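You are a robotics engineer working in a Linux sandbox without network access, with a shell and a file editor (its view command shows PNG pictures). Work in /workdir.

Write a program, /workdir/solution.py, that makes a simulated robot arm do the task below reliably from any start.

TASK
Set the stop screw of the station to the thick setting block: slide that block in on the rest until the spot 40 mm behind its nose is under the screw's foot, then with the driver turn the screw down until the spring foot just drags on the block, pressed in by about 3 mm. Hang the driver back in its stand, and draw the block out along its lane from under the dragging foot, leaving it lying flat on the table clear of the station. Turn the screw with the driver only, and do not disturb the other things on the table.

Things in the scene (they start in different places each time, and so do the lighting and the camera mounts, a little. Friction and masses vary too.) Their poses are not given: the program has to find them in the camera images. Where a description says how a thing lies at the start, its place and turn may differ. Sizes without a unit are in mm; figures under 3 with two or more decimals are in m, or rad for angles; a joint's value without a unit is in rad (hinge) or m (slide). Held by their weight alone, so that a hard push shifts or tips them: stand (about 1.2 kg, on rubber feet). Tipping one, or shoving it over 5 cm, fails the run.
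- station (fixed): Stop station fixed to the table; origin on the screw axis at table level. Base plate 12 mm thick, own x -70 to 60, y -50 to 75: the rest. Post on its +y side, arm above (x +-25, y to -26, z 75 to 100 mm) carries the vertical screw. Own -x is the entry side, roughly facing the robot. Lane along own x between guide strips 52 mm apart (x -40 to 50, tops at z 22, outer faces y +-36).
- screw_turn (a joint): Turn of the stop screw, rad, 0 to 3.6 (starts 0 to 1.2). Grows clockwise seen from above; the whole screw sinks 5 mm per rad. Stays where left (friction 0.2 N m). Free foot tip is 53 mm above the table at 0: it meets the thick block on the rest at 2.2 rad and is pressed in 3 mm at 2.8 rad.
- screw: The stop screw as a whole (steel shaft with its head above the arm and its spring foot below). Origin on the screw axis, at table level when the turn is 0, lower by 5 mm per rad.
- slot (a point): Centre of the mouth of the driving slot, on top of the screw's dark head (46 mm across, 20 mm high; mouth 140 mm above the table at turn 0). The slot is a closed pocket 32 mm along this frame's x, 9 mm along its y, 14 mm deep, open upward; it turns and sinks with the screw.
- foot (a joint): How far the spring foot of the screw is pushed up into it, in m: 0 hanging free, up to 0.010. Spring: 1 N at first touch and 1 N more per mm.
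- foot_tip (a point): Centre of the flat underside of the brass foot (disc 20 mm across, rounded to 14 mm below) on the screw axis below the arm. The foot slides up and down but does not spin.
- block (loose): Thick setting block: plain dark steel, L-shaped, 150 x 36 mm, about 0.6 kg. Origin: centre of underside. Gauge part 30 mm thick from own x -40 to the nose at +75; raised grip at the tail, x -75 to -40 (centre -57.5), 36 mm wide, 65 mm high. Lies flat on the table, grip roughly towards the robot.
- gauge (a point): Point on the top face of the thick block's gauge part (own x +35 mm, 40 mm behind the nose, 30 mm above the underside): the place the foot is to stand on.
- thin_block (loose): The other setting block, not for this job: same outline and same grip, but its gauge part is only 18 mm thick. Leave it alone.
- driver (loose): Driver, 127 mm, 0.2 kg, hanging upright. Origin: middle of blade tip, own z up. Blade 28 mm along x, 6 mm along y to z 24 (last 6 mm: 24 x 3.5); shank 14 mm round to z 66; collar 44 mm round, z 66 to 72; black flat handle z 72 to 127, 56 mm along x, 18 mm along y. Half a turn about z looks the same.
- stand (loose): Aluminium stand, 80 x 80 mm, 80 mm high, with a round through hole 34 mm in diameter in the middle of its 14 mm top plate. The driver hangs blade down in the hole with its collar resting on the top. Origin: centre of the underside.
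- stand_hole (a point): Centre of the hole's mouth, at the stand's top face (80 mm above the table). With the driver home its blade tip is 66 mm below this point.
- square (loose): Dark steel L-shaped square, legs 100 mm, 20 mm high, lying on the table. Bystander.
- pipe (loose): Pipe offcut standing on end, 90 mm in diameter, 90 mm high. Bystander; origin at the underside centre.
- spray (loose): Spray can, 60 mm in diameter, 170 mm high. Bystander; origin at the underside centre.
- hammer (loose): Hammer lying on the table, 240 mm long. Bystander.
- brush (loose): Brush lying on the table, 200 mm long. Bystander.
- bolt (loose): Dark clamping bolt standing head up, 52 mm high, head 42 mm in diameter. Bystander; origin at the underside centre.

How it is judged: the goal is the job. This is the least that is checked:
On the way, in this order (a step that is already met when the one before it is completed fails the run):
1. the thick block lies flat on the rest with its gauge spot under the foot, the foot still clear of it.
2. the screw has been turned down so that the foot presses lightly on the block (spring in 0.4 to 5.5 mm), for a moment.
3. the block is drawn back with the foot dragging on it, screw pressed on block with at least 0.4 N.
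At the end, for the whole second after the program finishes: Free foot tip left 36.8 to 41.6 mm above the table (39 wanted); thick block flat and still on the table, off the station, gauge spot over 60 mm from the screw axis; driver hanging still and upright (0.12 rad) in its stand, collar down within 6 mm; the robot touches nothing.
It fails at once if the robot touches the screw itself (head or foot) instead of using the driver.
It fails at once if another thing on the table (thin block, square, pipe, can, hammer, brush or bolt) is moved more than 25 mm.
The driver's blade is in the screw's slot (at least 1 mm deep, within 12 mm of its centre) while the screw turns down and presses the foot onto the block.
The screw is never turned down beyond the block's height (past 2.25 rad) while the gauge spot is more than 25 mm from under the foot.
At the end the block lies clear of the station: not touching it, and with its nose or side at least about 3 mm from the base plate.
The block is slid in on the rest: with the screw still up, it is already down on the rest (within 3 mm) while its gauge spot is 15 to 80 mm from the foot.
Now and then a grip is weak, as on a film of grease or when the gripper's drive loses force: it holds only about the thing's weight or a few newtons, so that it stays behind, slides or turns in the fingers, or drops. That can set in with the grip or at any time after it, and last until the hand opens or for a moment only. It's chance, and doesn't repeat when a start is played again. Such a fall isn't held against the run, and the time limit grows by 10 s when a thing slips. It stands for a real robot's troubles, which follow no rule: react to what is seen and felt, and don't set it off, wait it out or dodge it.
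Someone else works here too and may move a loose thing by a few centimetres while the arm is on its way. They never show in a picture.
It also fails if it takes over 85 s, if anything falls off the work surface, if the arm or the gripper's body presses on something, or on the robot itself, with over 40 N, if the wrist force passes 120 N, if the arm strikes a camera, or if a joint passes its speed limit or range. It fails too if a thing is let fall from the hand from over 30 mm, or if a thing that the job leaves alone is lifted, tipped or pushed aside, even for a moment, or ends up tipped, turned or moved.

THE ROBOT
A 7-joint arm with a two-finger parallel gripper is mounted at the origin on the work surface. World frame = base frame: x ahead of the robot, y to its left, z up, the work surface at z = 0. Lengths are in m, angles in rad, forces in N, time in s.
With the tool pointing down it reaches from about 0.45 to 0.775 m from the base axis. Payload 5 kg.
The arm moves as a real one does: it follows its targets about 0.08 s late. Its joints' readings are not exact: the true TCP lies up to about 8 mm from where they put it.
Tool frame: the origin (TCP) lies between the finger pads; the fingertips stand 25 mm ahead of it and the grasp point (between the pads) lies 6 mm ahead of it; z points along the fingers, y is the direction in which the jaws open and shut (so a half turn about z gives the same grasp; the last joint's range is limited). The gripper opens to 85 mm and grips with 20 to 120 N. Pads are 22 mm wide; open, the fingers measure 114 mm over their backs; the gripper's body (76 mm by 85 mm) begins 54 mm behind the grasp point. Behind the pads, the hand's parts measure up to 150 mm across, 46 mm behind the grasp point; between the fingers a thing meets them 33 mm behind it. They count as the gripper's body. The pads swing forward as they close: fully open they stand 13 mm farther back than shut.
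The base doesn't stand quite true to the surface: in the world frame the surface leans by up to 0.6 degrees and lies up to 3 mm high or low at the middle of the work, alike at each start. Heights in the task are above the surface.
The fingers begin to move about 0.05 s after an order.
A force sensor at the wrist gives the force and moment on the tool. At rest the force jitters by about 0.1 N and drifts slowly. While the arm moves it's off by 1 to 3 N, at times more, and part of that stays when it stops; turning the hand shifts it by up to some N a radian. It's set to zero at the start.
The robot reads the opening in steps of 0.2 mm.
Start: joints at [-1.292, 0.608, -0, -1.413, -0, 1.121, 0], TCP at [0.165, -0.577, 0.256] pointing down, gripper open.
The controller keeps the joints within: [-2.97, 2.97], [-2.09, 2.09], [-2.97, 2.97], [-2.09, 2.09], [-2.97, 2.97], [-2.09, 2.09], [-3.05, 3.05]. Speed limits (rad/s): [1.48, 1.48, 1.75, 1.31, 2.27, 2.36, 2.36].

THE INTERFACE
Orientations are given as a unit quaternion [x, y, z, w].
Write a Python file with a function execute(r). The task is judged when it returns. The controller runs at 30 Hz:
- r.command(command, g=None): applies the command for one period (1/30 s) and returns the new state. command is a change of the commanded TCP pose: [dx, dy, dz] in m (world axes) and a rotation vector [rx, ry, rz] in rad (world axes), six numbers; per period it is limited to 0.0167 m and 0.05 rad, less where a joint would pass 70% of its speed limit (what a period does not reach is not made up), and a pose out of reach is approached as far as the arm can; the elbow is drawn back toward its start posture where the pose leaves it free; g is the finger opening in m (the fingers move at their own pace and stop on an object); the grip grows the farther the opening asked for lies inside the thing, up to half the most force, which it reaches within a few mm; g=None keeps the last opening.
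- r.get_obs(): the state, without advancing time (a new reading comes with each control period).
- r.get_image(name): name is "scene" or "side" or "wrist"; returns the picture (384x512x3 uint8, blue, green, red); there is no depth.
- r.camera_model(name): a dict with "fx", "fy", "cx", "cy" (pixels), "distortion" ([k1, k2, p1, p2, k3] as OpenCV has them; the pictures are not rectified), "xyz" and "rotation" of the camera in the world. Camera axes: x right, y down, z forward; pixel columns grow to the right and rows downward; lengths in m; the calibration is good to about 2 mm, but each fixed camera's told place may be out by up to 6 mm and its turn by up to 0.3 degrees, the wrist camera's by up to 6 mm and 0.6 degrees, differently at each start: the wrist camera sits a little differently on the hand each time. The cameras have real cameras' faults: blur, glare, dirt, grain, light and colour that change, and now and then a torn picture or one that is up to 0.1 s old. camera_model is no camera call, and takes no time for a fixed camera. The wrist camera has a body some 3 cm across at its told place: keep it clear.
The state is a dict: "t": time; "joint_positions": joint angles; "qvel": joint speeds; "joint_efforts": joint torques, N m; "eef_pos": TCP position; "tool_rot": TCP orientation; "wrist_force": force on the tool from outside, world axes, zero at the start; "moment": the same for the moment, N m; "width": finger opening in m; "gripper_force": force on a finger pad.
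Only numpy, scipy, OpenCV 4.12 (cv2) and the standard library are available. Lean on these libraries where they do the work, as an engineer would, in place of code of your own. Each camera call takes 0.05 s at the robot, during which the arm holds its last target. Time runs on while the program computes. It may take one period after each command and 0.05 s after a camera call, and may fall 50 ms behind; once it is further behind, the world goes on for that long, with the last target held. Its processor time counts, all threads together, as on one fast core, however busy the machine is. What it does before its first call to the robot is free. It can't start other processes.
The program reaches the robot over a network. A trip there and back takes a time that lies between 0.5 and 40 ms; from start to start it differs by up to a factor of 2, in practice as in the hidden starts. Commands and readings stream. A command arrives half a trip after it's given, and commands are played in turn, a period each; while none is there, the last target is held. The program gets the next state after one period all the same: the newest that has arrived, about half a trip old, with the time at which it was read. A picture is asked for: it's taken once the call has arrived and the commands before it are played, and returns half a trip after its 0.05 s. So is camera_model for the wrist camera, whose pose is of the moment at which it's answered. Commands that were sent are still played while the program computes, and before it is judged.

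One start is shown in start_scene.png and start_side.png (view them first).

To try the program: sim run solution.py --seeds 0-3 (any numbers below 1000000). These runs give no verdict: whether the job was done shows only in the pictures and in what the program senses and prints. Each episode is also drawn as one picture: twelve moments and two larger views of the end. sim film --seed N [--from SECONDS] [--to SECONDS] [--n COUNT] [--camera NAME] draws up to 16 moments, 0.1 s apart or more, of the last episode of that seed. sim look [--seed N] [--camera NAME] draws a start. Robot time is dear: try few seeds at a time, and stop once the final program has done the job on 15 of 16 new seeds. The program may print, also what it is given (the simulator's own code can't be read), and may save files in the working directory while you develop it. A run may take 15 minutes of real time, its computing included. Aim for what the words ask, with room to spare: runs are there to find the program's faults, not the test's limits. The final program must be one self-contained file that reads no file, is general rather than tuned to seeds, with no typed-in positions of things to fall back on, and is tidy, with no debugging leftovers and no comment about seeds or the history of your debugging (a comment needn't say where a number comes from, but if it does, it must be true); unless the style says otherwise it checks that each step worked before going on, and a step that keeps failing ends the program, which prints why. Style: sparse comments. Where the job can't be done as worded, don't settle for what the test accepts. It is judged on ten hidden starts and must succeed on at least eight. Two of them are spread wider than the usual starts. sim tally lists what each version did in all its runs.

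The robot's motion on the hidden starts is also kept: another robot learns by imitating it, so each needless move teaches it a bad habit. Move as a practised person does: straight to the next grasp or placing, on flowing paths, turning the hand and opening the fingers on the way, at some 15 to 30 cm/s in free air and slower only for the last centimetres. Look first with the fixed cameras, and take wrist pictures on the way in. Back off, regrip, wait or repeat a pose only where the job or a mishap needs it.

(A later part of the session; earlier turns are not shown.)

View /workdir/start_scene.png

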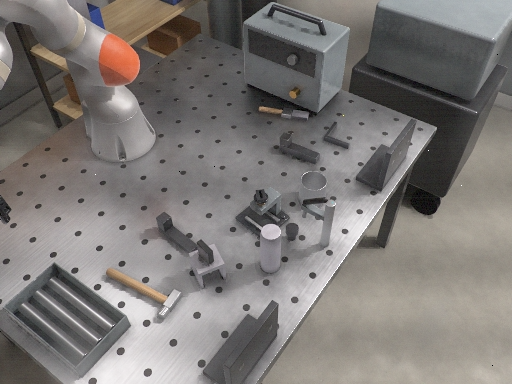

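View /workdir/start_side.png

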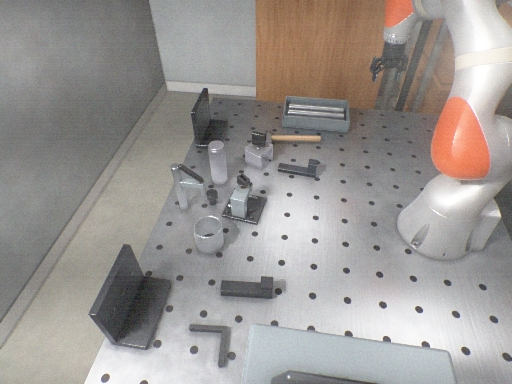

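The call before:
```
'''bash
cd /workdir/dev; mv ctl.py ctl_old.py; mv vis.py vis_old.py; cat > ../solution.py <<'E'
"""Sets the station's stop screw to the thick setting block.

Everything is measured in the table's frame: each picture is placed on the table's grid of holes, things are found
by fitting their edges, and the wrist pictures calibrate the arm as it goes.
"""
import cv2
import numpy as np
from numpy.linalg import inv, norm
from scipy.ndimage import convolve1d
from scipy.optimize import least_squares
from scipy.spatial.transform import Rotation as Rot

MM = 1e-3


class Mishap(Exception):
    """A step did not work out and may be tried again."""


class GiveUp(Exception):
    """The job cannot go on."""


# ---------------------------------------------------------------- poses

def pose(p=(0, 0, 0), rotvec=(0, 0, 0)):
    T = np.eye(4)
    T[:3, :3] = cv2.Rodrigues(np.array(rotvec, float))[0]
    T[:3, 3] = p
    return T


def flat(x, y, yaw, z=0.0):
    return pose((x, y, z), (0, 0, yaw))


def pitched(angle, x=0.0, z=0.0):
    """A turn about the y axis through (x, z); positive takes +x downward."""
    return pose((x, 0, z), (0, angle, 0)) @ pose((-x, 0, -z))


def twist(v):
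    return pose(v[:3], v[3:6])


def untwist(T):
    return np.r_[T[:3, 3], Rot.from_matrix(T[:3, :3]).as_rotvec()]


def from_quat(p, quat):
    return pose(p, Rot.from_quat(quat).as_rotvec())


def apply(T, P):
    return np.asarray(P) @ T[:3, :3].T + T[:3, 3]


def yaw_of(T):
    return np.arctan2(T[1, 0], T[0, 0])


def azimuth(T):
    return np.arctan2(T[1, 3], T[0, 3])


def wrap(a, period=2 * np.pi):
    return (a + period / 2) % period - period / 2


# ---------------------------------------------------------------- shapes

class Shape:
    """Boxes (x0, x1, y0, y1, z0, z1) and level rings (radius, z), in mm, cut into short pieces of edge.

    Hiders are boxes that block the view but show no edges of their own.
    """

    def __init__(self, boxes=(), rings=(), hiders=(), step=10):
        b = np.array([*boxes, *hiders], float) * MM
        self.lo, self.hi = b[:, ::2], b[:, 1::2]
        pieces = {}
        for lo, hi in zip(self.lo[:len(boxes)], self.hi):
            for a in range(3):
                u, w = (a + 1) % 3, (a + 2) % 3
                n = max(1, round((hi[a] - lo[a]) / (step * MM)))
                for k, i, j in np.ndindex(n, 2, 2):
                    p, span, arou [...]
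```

```text
DBG stand 0.75 0.71 [0.5717 0.2684 0.     0.     0.     0.3596] [ 0.0002 -0.      0.014   0.      0.      0.3167]	DBG blocks [1.5865 1.231  1.1959]	DBG turn 1.125 0.66	0.5348379000000001
DBG stand 0.71 0.58 [ 0.648  -0.2885  0.      0.      0.      2.7686] [ 0.0002 -0.0003  0.014  -0.     -0.     -1.7383]	DBG blocks [1.5297 1.1267 1.1121]	DBG turn 0.64 0.69	0.49028447100000005
DBG stand 0.69 0.52 [0.5436 0.4279 0.     0.     0.     0.4616] [-0.0004  0.0003  0.014   0.      0.      2.6341]	DBG blocks [1.5397 1.1971 1.19  ]	DBG turn 0.458 0.7	0.4817042359999997
DBG stand 0.73 0.59 [ 0.5434 -0.2101  0.      0.      0.      2.919 ] [-0.0005  0.0012  0.014  -0.     -0.     -1.9458]	DBG blocks [1.4688 1.1922 1.1132]	DBG turn 0.909 0.7	0.5190429400000003
DBG stand 0.79 0.71 [0.6002 0.3439 0.     0.     0.     0.4615] [ 0.0013 -0.001   0.014   0.      0.     -0.0212]	DBG blocks [1.5583 1.2324 1.1654]	DBG turn 0.278 0.65	0.533474413
DBG stand 0.71 0.57 [ 0.5277 -0.2806  0.      0.      0.      2.7293] [ 0.0001 -0.0001  0.014   0.      0.     -0.3496]	DBG blocks [1.4494 1.189 ]	DBG turn 0.474 0.7	0.5177328939999999
DBG stand 0.78 0.51 [0.6507 0.2687 0.     0.     0.     2.707 ] [-0.0022  0.0005  0.014  -0.     -0.     -2.3716]	DBG blocks [1.4796 1.163  1.1236]	DBG turn 1.13 0.7	0.5698320939999997
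DBG stand 0.72 0.57 [0.5273 0.3155 0.     0.     0.     0.4942] [-0.0002 -0.0004  0.014   0.      0.      1.7379]	DBG blocks [1.4739 1.1242 1.1212]	DBG turn 0.931 0.7	0.564809135
DBG stand 0.65 0.53 [0.6023 0.3586 0.     0.     0.     2.9098] [-0.0002 -0.0009  0.014   0.      0.     -1.4315]	DBG blocks [1.4401 1.1774]	DBG turn 0.671 0.63	0.5229625660000004
DBG stand 0.65 0.5 [0.5735 0.4432 0.     0.     0.     2.9884] [ 0.0008 -0.0005  0.014  -0.     -0.     -2.0321]	DBG blocks [1.6138 1.2826]	DBG turn 0.942 0.64	0.5502652110000001
DBG stand 0.68 0.57 [0.6373 0.2695 0.     0.     0.     2.7816] [ 0.0007 -0.0003  0.014   0.      0.      0.0631]	DBG blocks [1.5934 1.2317 1.1655]	DBG turn 0.564 0.62	0.5691141990000004
DBG stand 0.69 0.54 [0.577  0.4088 0.     0.     0.     0.2451] [0.0005 0.0007 0.014  0.     0.     1.9057]	DBG blocks [1.523  1.2211 1.175 ]	DBG turn 0.726 0.69	0.561783675
```

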